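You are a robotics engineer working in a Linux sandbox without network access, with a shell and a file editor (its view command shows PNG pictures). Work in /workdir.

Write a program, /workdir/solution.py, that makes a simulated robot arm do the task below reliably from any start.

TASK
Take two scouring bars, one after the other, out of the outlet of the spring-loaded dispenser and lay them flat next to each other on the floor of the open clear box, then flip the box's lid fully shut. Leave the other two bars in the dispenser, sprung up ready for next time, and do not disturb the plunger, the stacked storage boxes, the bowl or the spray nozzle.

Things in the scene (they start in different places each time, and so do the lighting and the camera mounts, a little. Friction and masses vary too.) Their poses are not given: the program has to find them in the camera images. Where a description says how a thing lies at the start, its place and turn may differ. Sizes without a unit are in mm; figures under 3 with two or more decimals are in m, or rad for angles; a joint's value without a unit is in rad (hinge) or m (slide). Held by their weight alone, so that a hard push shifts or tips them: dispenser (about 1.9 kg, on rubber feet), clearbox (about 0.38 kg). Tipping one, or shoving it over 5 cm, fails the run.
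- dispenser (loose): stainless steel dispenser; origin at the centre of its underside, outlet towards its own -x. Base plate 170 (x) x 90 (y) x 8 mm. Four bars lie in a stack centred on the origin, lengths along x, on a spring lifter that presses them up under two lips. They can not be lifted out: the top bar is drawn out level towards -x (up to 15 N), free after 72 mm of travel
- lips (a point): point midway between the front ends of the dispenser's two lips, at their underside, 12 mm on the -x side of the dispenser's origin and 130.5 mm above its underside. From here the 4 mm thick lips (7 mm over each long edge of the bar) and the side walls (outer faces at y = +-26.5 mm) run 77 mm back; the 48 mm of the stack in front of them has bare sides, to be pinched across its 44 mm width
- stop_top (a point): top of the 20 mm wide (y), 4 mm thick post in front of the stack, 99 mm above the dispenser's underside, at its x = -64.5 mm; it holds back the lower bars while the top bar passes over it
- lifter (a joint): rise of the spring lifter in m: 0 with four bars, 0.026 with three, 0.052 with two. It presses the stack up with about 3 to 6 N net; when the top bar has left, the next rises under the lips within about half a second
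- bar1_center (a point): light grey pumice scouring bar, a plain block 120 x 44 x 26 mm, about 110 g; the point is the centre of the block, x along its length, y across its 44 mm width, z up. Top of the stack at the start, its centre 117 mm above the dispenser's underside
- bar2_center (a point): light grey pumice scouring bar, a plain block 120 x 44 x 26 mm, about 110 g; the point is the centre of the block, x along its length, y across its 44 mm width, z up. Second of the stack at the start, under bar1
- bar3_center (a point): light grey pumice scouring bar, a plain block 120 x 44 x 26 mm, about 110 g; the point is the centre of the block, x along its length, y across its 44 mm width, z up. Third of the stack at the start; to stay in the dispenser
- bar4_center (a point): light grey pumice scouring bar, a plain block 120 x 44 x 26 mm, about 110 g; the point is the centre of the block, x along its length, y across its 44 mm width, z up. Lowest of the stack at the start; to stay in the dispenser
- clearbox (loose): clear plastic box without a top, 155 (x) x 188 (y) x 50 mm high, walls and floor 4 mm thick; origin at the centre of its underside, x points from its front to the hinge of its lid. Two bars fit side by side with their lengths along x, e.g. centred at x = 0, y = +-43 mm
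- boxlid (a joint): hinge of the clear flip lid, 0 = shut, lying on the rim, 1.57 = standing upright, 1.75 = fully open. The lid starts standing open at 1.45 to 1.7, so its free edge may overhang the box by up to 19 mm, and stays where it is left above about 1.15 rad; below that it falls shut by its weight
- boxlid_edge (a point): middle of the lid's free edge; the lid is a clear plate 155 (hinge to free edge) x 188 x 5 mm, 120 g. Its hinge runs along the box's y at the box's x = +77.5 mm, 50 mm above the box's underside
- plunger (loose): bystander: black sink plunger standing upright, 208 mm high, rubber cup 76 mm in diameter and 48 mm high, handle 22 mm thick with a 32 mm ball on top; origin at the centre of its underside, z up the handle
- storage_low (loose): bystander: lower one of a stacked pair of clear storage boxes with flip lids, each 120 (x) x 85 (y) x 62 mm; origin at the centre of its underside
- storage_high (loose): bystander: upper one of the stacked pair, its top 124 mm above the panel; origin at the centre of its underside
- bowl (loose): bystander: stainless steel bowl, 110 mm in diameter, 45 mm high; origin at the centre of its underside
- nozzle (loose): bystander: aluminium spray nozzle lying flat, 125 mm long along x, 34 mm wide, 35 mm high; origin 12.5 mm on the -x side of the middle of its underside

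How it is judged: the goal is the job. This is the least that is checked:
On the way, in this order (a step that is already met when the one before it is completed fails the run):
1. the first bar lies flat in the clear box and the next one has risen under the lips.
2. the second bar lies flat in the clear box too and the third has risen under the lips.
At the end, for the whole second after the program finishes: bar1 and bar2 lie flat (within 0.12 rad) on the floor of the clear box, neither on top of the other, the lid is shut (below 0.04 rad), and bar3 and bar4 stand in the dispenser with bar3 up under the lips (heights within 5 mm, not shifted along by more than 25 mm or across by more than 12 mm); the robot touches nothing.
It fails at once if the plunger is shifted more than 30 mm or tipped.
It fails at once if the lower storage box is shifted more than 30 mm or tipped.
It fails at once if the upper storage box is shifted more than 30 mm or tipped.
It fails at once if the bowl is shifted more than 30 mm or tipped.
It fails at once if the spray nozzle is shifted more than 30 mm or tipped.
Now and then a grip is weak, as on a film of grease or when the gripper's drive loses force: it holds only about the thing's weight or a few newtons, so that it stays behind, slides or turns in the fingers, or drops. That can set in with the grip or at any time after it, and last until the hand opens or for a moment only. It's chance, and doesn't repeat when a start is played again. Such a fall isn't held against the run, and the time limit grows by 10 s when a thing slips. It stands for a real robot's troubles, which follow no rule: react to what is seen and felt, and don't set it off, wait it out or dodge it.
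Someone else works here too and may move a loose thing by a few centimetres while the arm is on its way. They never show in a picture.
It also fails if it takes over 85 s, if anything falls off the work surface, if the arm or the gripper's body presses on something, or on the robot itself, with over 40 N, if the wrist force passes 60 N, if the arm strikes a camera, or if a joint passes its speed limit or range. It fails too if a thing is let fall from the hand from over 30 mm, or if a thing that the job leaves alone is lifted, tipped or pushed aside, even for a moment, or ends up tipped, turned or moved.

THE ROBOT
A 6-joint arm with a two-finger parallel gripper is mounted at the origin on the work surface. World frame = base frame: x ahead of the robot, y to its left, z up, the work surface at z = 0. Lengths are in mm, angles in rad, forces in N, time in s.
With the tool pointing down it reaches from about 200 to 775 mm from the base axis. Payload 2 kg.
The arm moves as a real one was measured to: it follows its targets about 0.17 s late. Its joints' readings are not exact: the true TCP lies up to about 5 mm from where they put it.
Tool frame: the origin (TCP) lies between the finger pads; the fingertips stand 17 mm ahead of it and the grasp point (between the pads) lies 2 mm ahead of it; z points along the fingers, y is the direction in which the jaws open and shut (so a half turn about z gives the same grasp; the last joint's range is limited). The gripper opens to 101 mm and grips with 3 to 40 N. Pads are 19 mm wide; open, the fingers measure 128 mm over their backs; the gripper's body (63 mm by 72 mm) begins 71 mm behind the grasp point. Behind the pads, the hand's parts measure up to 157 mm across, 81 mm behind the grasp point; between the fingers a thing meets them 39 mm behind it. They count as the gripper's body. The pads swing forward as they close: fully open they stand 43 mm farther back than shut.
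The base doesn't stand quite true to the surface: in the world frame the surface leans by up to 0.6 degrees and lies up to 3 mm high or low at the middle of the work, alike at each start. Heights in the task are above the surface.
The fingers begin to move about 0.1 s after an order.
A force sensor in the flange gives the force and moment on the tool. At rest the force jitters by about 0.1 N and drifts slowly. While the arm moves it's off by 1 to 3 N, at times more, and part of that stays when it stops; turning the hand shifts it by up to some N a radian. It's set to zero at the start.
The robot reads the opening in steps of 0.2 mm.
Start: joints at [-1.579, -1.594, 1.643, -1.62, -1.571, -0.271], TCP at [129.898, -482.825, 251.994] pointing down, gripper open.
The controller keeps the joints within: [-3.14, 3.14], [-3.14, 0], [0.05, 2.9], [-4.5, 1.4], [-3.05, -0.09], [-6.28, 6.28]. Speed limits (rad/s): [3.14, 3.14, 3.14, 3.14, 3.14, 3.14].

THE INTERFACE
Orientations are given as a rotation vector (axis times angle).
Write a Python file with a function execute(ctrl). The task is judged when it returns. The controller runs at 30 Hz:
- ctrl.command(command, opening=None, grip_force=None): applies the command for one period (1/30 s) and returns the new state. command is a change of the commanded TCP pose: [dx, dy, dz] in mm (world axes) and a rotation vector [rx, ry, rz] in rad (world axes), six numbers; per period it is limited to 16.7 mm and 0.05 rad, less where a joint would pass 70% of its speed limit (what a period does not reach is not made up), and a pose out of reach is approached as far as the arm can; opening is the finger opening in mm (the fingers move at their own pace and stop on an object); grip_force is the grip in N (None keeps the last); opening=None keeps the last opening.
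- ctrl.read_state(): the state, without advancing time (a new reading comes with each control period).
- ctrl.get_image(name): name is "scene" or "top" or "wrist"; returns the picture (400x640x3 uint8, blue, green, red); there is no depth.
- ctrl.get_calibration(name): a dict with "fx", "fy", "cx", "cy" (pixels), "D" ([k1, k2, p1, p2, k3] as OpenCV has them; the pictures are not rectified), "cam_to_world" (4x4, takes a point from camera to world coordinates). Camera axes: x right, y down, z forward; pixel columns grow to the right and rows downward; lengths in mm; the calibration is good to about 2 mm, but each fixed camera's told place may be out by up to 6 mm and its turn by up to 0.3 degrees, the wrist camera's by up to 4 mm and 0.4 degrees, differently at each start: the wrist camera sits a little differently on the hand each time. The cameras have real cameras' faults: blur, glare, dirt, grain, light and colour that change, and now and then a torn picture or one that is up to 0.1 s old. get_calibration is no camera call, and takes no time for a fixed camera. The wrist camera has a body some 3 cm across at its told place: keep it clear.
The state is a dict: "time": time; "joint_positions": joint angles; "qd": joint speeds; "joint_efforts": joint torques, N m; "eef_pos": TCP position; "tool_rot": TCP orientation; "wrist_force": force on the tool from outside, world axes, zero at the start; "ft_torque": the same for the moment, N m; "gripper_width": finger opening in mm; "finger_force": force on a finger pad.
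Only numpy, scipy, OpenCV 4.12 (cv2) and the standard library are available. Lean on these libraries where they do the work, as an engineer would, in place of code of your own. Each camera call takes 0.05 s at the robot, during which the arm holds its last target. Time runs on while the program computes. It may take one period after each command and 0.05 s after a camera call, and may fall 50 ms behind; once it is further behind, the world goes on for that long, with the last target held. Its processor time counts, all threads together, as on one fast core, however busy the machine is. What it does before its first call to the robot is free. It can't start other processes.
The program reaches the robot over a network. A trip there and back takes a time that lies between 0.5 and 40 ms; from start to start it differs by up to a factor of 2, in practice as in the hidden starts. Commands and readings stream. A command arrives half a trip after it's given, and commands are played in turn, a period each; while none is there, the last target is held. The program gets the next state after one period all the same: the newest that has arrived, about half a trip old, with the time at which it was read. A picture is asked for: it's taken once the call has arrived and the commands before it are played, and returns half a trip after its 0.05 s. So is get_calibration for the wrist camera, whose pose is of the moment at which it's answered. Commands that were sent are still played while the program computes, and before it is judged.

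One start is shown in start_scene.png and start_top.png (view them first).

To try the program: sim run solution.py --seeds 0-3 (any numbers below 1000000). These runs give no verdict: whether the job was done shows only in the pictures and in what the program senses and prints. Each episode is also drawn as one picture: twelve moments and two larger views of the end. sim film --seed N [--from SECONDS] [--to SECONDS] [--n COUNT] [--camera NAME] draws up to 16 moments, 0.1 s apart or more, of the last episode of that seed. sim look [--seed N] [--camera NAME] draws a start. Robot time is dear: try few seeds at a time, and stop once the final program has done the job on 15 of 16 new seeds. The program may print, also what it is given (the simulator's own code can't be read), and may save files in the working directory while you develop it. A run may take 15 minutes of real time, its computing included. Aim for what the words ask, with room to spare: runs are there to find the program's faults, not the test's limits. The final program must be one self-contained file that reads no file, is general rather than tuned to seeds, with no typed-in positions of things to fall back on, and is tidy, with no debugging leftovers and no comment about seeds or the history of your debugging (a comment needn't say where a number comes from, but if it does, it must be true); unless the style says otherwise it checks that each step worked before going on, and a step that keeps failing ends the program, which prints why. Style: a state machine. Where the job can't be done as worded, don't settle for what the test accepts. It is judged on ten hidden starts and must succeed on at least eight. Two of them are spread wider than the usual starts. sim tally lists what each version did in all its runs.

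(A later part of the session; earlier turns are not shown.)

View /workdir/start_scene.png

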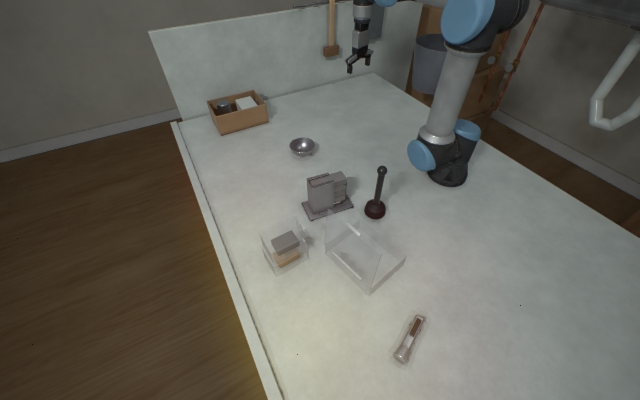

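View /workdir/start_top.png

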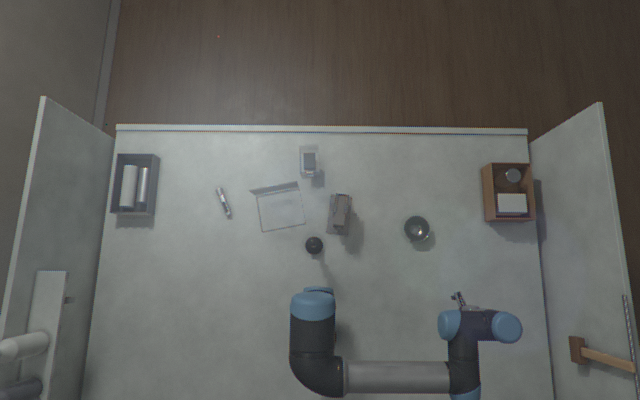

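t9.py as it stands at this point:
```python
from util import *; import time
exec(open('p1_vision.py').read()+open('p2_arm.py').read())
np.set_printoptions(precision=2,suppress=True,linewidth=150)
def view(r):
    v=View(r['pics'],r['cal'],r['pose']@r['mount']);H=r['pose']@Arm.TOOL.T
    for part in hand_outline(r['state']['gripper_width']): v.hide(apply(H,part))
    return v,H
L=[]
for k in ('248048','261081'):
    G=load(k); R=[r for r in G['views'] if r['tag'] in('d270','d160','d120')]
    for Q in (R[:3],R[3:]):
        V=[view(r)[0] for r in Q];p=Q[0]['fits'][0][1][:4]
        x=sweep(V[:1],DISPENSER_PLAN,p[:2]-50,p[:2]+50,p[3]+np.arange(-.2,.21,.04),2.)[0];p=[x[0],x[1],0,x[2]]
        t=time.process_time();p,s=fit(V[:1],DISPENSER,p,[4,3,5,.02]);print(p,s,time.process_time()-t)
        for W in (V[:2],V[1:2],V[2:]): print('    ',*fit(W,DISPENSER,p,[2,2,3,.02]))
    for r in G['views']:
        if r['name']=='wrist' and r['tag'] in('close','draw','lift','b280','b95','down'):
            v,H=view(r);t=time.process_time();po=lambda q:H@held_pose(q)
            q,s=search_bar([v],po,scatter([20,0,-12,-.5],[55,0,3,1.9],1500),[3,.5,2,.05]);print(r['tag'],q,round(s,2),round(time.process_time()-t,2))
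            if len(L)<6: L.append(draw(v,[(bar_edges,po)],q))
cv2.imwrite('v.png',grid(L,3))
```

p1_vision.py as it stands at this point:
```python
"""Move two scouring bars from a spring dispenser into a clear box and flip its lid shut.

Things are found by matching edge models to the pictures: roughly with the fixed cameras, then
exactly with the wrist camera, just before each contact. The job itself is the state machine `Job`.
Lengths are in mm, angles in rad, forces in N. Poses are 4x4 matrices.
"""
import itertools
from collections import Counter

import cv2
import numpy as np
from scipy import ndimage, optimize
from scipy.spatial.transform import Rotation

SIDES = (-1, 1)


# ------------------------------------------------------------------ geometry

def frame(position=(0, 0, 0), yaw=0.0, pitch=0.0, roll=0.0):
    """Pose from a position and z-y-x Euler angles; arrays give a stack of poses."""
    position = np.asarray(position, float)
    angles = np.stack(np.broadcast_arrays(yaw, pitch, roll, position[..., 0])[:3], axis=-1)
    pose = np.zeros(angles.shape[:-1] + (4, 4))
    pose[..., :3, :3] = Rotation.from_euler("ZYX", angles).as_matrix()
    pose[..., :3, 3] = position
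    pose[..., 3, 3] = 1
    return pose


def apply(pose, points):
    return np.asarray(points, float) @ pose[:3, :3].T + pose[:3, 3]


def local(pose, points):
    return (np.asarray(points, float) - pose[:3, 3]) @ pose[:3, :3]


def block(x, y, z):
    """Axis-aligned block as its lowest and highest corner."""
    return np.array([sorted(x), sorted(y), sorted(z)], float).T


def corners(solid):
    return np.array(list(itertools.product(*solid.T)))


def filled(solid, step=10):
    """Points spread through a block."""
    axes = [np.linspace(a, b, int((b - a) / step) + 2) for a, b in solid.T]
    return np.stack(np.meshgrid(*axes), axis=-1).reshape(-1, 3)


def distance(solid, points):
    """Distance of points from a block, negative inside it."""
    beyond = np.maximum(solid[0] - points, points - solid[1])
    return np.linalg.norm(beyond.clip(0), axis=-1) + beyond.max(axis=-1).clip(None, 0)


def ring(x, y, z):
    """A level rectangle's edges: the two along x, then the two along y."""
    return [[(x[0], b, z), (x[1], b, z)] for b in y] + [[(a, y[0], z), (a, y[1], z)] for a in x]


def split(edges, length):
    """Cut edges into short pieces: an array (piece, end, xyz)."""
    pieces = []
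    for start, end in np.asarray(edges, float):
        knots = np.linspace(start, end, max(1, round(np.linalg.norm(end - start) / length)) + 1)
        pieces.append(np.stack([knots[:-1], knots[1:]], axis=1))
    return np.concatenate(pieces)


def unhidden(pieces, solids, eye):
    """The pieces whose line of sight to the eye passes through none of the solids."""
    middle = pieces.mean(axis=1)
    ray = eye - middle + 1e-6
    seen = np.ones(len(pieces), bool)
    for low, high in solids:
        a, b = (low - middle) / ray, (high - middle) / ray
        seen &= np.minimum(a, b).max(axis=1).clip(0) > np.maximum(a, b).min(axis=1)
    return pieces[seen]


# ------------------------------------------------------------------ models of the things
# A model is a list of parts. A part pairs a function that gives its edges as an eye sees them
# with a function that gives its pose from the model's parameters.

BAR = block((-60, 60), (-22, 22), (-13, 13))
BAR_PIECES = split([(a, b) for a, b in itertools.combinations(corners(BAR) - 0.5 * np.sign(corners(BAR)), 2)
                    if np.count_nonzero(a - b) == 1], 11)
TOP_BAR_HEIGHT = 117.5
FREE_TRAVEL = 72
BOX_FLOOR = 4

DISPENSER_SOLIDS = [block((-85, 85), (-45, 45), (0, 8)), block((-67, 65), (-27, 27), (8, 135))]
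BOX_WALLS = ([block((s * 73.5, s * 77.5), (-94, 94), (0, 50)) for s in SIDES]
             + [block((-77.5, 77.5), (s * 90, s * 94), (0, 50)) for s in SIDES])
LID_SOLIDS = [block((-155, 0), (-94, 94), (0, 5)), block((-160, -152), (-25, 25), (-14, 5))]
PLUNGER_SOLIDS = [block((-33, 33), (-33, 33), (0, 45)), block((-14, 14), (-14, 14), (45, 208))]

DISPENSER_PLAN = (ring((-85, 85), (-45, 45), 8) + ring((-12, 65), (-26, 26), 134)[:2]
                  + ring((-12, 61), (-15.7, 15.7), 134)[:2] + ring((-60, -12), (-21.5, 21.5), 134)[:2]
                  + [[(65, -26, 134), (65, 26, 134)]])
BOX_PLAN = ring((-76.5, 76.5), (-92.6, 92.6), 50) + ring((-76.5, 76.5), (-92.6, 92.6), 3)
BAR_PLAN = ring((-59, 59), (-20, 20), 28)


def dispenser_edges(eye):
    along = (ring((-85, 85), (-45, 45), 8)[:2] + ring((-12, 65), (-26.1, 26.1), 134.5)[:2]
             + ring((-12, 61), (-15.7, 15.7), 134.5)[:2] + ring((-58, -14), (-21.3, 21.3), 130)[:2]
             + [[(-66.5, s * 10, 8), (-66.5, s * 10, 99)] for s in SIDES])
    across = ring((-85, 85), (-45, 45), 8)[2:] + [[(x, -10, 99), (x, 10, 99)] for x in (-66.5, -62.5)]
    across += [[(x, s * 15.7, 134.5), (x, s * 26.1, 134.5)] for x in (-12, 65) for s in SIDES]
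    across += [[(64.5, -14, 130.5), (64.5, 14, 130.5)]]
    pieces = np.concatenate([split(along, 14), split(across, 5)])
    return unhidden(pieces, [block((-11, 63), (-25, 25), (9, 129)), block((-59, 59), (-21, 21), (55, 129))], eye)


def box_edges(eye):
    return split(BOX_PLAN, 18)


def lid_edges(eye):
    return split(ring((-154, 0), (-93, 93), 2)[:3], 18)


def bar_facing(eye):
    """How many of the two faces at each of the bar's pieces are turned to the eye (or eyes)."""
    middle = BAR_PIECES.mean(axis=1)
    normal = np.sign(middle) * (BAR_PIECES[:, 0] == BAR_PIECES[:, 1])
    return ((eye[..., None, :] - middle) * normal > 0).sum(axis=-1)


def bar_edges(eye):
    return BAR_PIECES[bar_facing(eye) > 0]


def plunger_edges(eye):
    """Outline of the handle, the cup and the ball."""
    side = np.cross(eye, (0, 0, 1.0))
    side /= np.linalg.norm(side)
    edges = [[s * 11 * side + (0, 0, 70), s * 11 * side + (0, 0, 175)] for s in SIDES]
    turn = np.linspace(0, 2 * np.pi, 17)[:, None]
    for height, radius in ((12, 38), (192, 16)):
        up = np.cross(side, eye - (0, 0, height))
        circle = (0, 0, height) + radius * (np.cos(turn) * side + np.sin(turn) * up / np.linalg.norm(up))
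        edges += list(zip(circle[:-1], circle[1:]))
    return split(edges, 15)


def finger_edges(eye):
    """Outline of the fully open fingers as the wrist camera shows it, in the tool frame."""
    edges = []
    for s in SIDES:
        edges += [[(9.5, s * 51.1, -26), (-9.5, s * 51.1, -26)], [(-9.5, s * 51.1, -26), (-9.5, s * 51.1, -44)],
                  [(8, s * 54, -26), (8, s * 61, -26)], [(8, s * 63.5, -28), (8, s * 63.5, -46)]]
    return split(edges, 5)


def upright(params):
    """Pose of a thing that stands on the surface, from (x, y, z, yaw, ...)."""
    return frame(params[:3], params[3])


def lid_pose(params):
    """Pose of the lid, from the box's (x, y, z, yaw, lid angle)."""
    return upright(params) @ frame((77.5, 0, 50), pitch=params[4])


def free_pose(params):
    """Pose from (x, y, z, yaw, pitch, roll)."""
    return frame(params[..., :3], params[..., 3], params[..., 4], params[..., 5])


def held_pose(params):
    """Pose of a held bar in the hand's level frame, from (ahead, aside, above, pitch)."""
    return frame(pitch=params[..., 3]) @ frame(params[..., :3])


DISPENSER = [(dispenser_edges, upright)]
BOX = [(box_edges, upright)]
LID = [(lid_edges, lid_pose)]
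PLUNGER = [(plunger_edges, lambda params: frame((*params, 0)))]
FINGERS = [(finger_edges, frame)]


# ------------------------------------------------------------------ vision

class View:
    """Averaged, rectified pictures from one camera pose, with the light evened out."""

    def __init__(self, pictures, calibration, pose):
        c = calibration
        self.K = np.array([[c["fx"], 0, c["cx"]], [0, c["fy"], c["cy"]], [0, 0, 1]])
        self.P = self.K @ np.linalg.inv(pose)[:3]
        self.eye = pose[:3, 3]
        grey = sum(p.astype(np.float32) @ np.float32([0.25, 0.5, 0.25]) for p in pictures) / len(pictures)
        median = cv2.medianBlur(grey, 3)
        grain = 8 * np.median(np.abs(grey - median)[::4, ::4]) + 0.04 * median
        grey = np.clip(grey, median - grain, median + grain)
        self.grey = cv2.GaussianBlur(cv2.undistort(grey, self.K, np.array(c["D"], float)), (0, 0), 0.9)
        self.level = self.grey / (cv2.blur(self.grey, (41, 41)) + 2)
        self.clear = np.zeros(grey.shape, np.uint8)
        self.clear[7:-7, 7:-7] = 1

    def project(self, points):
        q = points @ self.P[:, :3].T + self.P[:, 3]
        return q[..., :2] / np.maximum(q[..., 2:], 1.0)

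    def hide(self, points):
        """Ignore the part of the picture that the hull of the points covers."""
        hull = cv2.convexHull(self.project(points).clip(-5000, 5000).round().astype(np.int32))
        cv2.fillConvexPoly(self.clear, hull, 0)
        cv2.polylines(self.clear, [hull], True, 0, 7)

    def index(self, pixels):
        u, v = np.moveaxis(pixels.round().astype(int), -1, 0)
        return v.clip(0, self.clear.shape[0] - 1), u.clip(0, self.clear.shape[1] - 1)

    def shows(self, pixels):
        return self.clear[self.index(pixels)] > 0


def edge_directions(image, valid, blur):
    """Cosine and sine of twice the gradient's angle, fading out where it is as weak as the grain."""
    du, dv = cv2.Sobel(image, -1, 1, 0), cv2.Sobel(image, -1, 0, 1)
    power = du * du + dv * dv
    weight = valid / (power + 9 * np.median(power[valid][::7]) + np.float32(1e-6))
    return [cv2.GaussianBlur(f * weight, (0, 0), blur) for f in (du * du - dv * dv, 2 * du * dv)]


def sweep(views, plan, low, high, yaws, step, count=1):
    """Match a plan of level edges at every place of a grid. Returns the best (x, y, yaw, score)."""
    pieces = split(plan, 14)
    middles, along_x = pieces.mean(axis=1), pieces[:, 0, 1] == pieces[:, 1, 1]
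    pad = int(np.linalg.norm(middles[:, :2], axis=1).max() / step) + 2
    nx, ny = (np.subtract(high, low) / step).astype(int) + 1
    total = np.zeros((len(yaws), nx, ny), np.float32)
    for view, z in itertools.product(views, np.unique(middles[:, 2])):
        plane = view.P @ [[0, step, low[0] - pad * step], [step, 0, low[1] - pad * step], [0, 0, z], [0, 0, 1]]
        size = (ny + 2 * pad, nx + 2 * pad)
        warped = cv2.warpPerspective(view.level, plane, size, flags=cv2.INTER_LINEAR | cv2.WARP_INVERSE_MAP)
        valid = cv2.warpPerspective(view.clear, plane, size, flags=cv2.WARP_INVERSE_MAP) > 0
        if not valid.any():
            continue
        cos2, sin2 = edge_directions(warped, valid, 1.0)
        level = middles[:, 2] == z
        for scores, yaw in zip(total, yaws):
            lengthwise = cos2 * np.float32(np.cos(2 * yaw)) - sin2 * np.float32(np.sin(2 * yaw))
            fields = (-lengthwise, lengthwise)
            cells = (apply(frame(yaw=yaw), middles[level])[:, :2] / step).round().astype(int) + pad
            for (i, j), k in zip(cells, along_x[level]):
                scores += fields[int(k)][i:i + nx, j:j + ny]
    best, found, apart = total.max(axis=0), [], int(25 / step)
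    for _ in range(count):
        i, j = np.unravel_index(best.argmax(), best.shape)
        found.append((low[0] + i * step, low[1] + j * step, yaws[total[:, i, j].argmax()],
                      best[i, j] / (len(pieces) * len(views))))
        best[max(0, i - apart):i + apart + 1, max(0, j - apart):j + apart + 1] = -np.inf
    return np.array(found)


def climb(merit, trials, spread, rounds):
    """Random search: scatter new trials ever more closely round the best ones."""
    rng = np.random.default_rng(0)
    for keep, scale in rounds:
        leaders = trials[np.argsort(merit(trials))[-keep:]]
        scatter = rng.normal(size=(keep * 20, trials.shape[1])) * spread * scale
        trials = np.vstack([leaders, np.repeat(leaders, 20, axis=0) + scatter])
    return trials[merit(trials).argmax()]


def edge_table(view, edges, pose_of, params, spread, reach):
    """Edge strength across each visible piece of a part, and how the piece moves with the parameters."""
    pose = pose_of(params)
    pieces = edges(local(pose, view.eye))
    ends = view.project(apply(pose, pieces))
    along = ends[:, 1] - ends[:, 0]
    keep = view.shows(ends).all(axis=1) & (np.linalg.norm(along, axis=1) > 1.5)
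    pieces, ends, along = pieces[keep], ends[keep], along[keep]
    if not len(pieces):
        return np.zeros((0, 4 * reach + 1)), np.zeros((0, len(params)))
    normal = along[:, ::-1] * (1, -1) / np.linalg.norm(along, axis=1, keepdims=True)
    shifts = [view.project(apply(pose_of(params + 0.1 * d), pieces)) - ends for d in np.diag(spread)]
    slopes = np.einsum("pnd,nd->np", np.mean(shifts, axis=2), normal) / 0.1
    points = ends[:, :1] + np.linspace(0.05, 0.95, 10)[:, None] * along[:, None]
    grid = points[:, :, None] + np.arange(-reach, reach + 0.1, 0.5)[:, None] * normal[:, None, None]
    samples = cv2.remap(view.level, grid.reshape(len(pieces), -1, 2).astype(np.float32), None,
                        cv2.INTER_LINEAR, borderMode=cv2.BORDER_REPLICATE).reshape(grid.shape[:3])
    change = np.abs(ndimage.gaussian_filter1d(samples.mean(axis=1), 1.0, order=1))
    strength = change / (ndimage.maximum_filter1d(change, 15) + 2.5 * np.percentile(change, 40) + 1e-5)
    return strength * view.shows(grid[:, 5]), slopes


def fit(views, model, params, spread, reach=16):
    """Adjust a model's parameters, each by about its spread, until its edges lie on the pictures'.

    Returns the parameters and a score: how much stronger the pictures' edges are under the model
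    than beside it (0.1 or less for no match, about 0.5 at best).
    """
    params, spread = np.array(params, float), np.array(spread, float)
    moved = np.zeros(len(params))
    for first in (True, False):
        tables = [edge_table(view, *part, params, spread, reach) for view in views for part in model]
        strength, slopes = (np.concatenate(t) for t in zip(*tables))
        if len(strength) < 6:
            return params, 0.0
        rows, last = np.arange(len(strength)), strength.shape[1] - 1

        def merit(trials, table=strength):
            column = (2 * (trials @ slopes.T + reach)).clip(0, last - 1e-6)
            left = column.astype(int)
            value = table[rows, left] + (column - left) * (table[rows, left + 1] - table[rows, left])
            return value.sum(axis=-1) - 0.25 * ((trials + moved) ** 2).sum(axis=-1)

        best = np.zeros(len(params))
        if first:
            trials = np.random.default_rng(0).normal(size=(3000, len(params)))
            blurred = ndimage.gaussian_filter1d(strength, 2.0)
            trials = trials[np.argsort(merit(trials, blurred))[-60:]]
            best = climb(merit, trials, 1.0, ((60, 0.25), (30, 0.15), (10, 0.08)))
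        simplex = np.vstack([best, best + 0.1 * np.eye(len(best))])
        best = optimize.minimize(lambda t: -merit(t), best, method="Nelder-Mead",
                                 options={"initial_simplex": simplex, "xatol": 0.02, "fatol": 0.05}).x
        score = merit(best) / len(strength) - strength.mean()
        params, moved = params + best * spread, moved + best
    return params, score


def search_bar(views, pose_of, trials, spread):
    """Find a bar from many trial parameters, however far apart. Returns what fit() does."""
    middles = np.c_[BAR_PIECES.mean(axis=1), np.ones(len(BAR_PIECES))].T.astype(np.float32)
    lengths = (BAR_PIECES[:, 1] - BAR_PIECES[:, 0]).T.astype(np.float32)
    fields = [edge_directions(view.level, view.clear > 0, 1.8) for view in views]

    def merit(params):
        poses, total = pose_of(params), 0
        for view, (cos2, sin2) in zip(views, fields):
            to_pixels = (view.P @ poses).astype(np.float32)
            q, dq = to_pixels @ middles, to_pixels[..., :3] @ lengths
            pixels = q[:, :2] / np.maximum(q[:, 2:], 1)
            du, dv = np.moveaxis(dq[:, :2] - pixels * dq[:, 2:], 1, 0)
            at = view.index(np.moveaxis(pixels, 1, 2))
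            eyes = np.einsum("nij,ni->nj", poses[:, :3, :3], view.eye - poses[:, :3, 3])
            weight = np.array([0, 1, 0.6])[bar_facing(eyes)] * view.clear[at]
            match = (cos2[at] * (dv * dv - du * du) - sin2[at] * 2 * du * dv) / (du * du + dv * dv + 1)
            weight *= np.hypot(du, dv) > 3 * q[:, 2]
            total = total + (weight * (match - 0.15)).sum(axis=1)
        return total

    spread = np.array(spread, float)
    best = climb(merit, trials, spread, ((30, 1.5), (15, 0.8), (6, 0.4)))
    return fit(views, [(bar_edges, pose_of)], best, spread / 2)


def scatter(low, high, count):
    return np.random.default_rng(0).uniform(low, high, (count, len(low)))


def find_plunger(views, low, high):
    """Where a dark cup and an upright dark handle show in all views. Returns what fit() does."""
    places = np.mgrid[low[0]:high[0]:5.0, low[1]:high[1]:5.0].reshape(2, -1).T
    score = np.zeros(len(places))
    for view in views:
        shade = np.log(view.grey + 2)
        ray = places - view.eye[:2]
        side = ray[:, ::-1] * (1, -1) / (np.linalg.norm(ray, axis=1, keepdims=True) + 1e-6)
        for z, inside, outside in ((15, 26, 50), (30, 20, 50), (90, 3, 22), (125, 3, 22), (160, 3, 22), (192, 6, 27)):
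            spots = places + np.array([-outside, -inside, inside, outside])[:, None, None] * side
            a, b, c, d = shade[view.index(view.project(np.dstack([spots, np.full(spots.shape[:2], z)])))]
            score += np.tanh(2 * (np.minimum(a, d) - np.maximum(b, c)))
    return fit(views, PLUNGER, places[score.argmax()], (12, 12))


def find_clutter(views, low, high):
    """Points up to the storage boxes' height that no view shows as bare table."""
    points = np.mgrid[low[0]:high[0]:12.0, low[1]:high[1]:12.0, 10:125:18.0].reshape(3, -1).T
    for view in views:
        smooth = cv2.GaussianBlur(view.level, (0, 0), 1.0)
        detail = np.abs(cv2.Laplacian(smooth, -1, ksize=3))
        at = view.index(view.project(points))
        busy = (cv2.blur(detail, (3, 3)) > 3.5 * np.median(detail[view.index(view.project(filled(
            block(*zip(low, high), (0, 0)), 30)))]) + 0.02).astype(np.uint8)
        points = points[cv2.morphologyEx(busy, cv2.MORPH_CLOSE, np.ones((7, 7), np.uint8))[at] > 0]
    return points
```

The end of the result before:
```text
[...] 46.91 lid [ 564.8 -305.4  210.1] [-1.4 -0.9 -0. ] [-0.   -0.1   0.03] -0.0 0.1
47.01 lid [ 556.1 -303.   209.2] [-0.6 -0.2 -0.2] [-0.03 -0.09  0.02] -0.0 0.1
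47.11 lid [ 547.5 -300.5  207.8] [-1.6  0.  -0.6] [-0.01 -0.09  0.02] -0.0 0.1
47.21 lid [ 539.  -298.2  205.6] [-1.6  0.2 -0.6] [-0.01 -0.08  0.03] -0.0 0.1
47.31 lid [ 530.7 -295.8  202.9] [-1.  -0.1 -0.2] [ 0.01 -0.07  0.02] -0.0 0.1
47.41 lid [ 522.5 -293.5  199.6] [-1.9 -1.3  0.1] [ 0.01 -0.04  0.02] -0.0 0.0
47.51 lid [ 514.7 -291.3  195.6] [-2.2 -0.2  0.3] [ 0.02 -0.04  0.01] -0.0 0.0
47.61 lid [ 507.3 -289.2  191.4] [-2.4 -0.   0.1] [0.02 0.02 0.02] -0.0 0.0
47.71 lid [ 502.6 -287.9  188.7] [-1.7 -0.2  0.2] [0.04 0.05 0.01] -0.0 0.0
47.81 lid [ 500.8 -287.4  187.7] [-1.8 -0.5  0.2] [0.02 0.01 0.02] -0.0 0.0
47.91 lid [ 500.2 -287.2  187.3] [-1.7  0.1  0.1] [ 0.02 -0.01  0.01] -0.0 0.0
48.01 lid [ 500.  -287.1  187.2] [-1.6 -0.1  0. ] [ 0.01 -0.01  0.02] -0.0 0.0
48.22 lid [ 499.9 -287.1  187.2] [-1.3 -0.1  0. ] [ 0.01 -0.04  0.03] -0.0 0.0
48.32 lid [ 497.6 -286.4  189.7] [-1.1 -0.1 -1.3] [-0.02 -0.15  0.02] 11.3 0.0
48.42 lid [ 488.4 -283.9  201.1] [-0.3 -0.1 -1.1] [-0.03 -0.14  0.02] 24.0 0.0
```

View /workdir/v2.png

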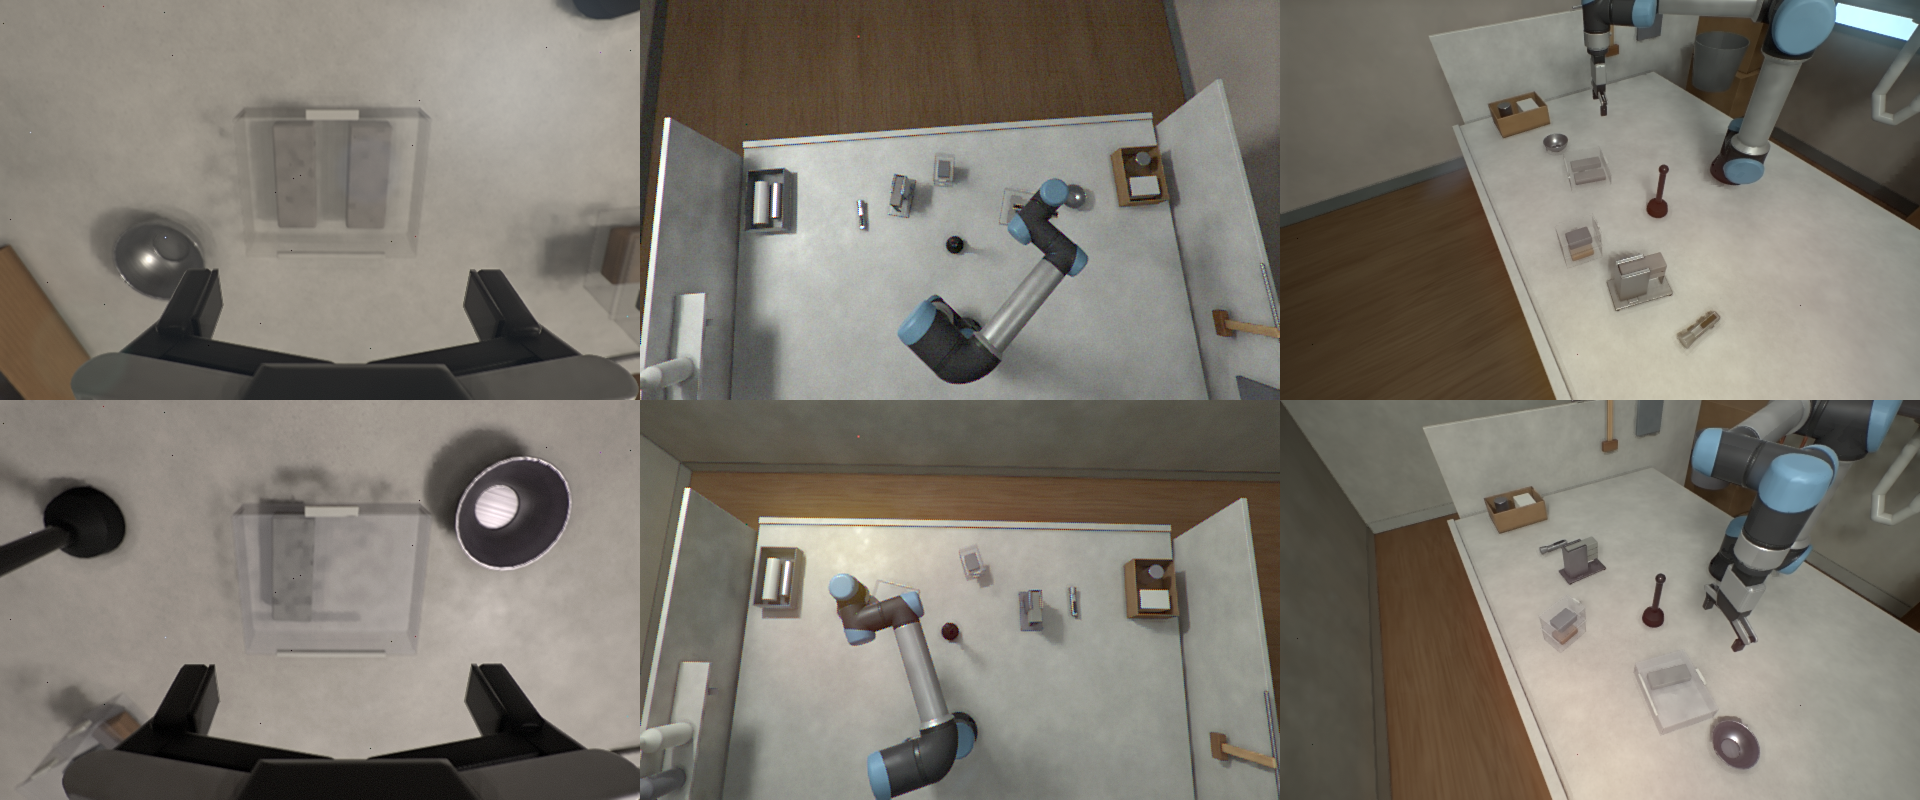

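```bash
cd /workdir; python3 - <<'E'
s=open('p1_vision.py').read()
s=s.replace('''    return strength * view.shows(grid[:, 5]), slopes''','''    sharpness = 1.5 * (strength - ndimage.gaussian_filter1d(strength, 8.0))
    return sharpness * view.shows(grid[:, 5]), slopes''')
s=s.replace("score = merit(best) / len(strength) - strength.mean()","score = merit(best) / (len(strength) + 8)")
s=s.replace('''    fields = [edge_directions(view.level, view.clear > 0, 1.8) for view in views]''','''    sharp = [view.level - cv2.GaussianBlur(view.level, (0, 0), 2.5) for view in views]
    fields = [edge_directions(image, view.clear > 0, 1.5) for image, view in zip(sharp, views)]''')
s=s.replace('''def search_bar(views, pose_of, trials, spread):
    """Find a bar from many trial parameters, however far apart. Returns what fit() does."""''','''def best_fit(views, model, starts, spread):
    return max((fit(views, model, start, spread) for start in starts), key=lambda found: found[1])


def search_bar(views, pose_of, groups, spread):
    """Find a bar from groups of trial parameters, however far apart. Returns what fit() does."""''')
s=s.replace('''    best = climb(merit, trials, spread, ((30, 1.5), (15, 0.8), (6, 0.4)))
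    return fit(views, [(bar_edges, pose_of)], best, spread / 2)''','''    starts = [climb(merit, trials, spread, ((10, 1.0), (5, 0.5))) for trials in groups]
    return best_fit(views, [(bar_edges, pose_of)], starts, spread / 2)''')
s=s.replace("size=(3000, len(params))","size=(2000, len(params))").replace("((60, 0.25), (30, 0.15), (10, 0.08))","((40, 0.25), (20, 0.15), (8, 0.08))")
s=s.replace('''def box_edges(eye):''','''def bar_end_edges(eye):
    """The end of the top bar that is bare in the dispenser."""
    edges = [[(-59.6, -21, z), (-59.6, 21, z)] for z in (-12.5, 12.5)]
    edges += [[(-59.6, s * 21.5, -12), (-59.6, s * 21.5, 12)] for s in SIDES]
    return np.concatenate([split(edges, 6), split(ring((-59, -25), (-21.3, 21.3), 12.5)[:2], 9)])


def box_edges(eye):''')
s=s.replace('''def bar_facing(eye):''','''def latch_edges(eye):
    return split(ring((-157, -147), (-28, 28), 5), 7)


def bar_facing(eye):''')
s=s.replace("LID = [(lid_edges, lid_pose)]\n","LID = [(lid_edges, lid_pose)]\nLATCH = [(latch_edges, lid_pose)]\n")
s=s.replace("block((-160, -152), (-25, 25), (-14, 5))","block((-160, -147), (-30, 30), (-12, 5))")
open('p1_vision.py','w').write(s)
s=open('t9.py').read()
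s=s.replace("scatter([20,0,-12,-.5],[55,0,3,1.9],1500)","[scatter([22,0,-12,a],[55,0,3,a+.3],300) for a in np.arange(-.45,1.8,.3)]")
s+='''
for k in ('248048','261081'):
    G=load(k)
    for r in G['views']:
        if r['tag'] in('shut','b280e') and r['name']=='wrist':
            v,H=view(r);p=r['fits'][0][2].copy();p[2]=3;p,s=fit([v],BOX,p[:4],[3,3,4,.02]);print(r['tag'],p,s)
            print('   ',fit([v],LATCH,[*p,0],[1,1,1,.003,.01]),best_fit([v],LID,[[*p,a] for a in (1.2,1.4,1.6,1.75)],[1,1,1,.003,.05]))
            if r['tag']=='shut': L.append(draw(v,LATCH+BOX,[*p,0],3)[200:600,700:1340])
        if r['tag'] in('d160','d270'):
            v,H=view(r);p,s=fit([v],DISPENSER,r['fits'][0][2],[4,3,5,.02]);po=lambda q:upright(p)@frame(q)
            print(r['tag'],[ (round(x[0][0]),round(x[0][2]),round(x[1],2)) for x in [fit([v],[(bar_end_edges,po)],[-a,0,z],[4,1,1.5]) for a,z in [(a,117.5) for a in range(0,73,12)]+[(0,105),(0,91)]]])
cv2.imwrite('v.png',grid(L,3))
for s,o in fixed().items():
    V=[View([x[1] for x in o if x[0]==n],o[i][2],o[i][2]['cam_to_world']) for i,n in enumerate(['top','scene'])]
    C=sweep(V,BOX_PLAN,(280,-480),(780,480),np.arange(-.8,.81,.05),3.,3)
    print(s,C[:,3],np.array([np.mean([fit([v],BOX+LID,[c[0],c[1],0,c[2],1.57],[5,5,2,.02,.08],reach=10)[1] for v in V]) for c in C]),C[1,:2]-C[0,:2])
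'''
open('t9.py','w').write(s)
E
OMP_NUM_THREADS=1 python3 t9.py | sed 's/np.float64//g'
```

View /workdir/v.png

```text
[596.41 234.21   5.99  -0.26] 0.3231744948455528 0.09688952299999976
     [596.42 233.84   6.07  -0.25] 0.24095188210046123
     [596.44 232.59   5.16  -0.26] 0.26198048933346957
     [595.06 232.52  10.2   -0.25] 0.23535607578781215
[596.14 234.11   7.29  -0.26] 0.31808726673448817 0.07208543200000017
     [595.67 233.89   9.96  -0.26] 0.24884433797294067
     [596.2  232.53   5.49  -0.26] 0.25314599655953
     [597.23 232.46  13.88  -0.25] 0.22738848857878846
close [35.26 -0.09 -8.84  1.14] 0.26 0.46
draw [32.94  0.05 -8.2  -0.09] 0.32 0.42
lift [ 51.96  -0.09 -10.07   1.12] 0.31 0.41
b280 [ 34.38   0.11 -12.09  -0.05] 0.42 0.46
b95 [ 34.53   0.19 -12.25  -0.05] 0.37 0.46
down [ 34.62  -0.74 -12.69   0.08] 0.22 0.41
close [ 38.35   0.06 -11.71  -0.45] 0.35 0.41
draw [34.16  0.   -4.85  0.04] 0.38 0.41
lift [33.67 -0.12 -4.18  0.04] 0.35 0.39
b280 [53.85  0.13 -8.44  1.12] 0.46 0.47
b95 [53.73  0.19 -8.55  1.12] 0.49 0.42
down [ 58.32   0.02 -16.08   1.22] 0.25 0.39
[ 504.24 -295.94   -5.96    0.05] 0.2953695169115142 0.07402645099999994
     [ 503.69 -295.81   -7.17    0.05] 0.289447183797297
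     [ 507.91 -295.45   -7.13    0.05] 0.33744831337440184
     [ 502.73 -294.95   -5.53    0.07] 0.29923002230453616
[ 508.49 -296.44   -1.84    0.04] 0.35032842867420266 0.07756177699999967
     [ 508.37 -296.31   -1.7     0.04] 0.2822495139758956
     [ 507.84 -295.5    -7.01    0.05] 0.3281403471611761
     [ 507.76 -295.51   -4.38    0.05] 0.31729977584763763
close [16.95 -0.79 -6.13 -0.32] 0.31 0.37
draw [ 56.23   1.14 -14.92   0.99] 0.13 0.25
lift [28.36 -1.11 -7.13  0.88] 0.21 0.36
b280 [ 37.45   0.69 -13.44   1.81] 0.15 0.25
b95 [18.58 -1.18 -0.07  1.69] 0.15 0.26
down [32.44 -1.36 -2.75 -0.4 ] 0.24 0.37
close [49.69 -0.41 -8.62  1.13] 0.31 0.37
draw [29.3   0.23  0.19 -0.06] 0.34 0.36
lift [29.54  0.25 -0.8  -0.06] 0.32 0.42
b280 [29.49  0.31 -0.56  0.04] 0.31 0.42
b95 [29.3   0.36 -0.   -0.05] 0.34 0.4
down [29.6   0.17 -1.24 -0.06] 0.29 0.41
d270 [(1, 116, (0.29)), (-13, 118, (0.13)), (-23, 118, (0.1)), (-36, 118, (0.22)), (-39, 117, (0.11)), (-53, 117, (0.08)), (-75, 117, (0.14)), (4, 105, (0.27)), (6, 92, (0.28))]
d160 [(3, 117, (0.18)), (-18, 114, (0.08)), (-28, 118, (0.07)), (-39, 119, (0.11)), (-49, 117, (0.17)), (-54, 118, (0.09)), (-72, 118, (0.13)), (7, 106, (0.2)), (4, 90, (0.24))]
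b280e [ 499.28 -286.45    3.91   -0.28] 0.5756185390556741
    (array([ 500.6 , -286.27,    4.24,   -0.28,    0.01]), (0.16502018502027457)) (array([ 498.05, -286.8 ,    4.11,   -0.28,    1.66]), (0.30838297844965795))
d270 [(7, 116, (0.26)), (-8, 117, (0.18)), (-21, 117, (0.08)), (-36, 117, (0.22)), (-52, 117, (0.11)), (-52, 117, (0.1)), (-71, 117, (0.09)), (4, 105, (0.23)), (6, 92, (0.21))]
d160 [(-2, 121, (0.2)), (-7, 118, (0.1)), (-27, 118, (0.11)), (-42, 119, (0.04)), (-50, 118, (0.17)), (-54, 118, (0.08)), (-75, 117, (0.16)), (7, 107, (0.18)), (3, 90, (0.21))]
b280e [ 499.08 -286.57    4.32   -0.27] 0.4992644624653983
    (array([ 499.92, -286.68,    4.5 ,   -0.27,    0.  ]), (0.13547940004986297)) (array([ 497.84, -287.06,    4.62,   -0.27,    1.65]), (0.31222933539594133))
shut [ 499.19 -286.27    4.61   -0.28] 0.326311225796884
    (array([ 495.93, -283.97,    3.45,   -0.28,   -0.02]), (0.19488545292818332)) (array([ 498.92, -285.45,    4.78,   -0.28,    1.4 ]), (0.05856290922702372))
d270 [(0, 117, (0.31)), (0, 118, (0.24)), (-14, 118, (0.17)), (-40, 118, (0.25)), (-40, 118, (0.22)), (-55, 118, (0.14)), (-71, 118, (0.07)), (3, 106, (0.27)), (-3, 90, (0.19))]
d160 [(1, 118, (0.27)), (-9, 117, (0.24)), (-24, 118, (0.09)), (-42, 118, (0.32)), (-42, 117, (0.19)), (-54, 117, (0.06)), (-72, 117, (0.09)), (1, 107, (0.16)), (-2, 91, (0.29))]
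b280e [520.31 295.56   6.83  -0.23] 0.575106708850838
    (array([521.79, 294.89,   7.22,  -0.23,   0.01]), (0.17687256212736588)) (array([519.17, 295.14,   6.49,  -0.23,   1.59]), (0.3434818917344775))
d270 [(0, 117, (0.38)), (-1, 118, (0.32)), (-22, 117, (0.11)), (-46, 117, (0.1)), (-51, 117, (0.24)), (-52, 118, (0.22)), (-65, 118, (0.07)), (3, 107, (0.31)), (-1, 91, (0.27))]
d160 [(2, 118, (0.28)), (-9, 118, (0.23)), (-28, 116, (0.07)), (-41, 119, (0.33)), (-41, 116, (0.18)), (-56, 116, (0.06)), (-72, 117, (0.1)), (-1, 103, (0.16)), (-1, 92, (0.26))]
b280e [520.32 295.47   7.06  -0.22] 0.5133896382974295
    (array([522.04, 295.56,   7.38,  -0.22,   0.01]), (0.10907116830267966)) (array([519.34, 294.78,   6.66,  -0.22,   1.58]), (0.3467978301148273))
shut [520.56 295.82   7.4   -0.23] 0.3450358778176285
    (array([517.23, 297.84,   6.39,  -0.23,  -0.02]), (0.15220515979419139)) (array([521.23, 295.62,   7.64,  -0.23,   1.17]), (0.10604687850891939))
0 [0.37 0.22 0.21] [0.38 0.15 0.22] [-144.  345.]
1 [0.43 0.29 0.25] [0.38 0.22 0.3 ] [36. -3.]
2 [0.39 0.34 0.26] [0.35 0.16 0.24] [117. 462.]
3 [0.53 0.29 0.26] [0.46 0.14 0.26] [ -42. -606.]
4 [0.36 0.23 0.22] [0.36 0.14 0.15] [ 96. 240.]
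5 [0.54 0.37 0.35] [0.43 0.15 0.2 ] [ -18. -423.]
6 [0.34 0.22 0.21] [0.42 0.23 0.24] [ -3. -30.]
7 [0.55 0.31 0.3 ] [0.43 0.23 0.18] [-27.  -6.]
8 [0.42 0.25 0.23] [0.41 0.36 0.31] [  0. -27.]
9 [0.35 0.24 0.23] [0.41 0.11 0.15] [ 150. -210.]
10 [0.35 0.21 0.19] [0.36 0.14 0.17] [27.  9.]
11 [0.3  0.22 0.21] [0.37 0.13 0.14] [165. 582.]
12 [0.5  0.27 0.27] [0.41 0.25 0.1 ] [ 6. 27.]
13 [0.57 0.36 0.29] [0.46 0.19 0.15] [ -36. -423.]
14 [0.52 0.31 0.24] [0.38 0.17 0.26] [27.  3.]
15 [0.45 0.31 0.29] [0.42 0.24 0.24] [ 3. 27.]
16 [0.31 0.28 0.28] [0.36 0.17 0.15] [  12. -384.]
17 [0.33 0.26 0.23] [0.39 0.21 0.16] [45.  0.]
18 [0.54 0.32 0.3 ] [0.45 0.17 0.2 ] [27.  3.]
19 [0.45 0.34 0.28] [0.42 0.19 0.14] [ -45. -423.]
20 [0.44 0.23 0.22] [0.38 0.19 0.1 ] [  6. -27.]
21 [0.51 0.29 0.29] [0.41 0.12 0.31] [156. -30.]
22 [0.52 0.3  0.26] [0.45 0.22 0.31] [-27.  -3.]
23 [0.43 0.29 0.26] [0.38 0.3  0.19] [ 3. 27.]
```

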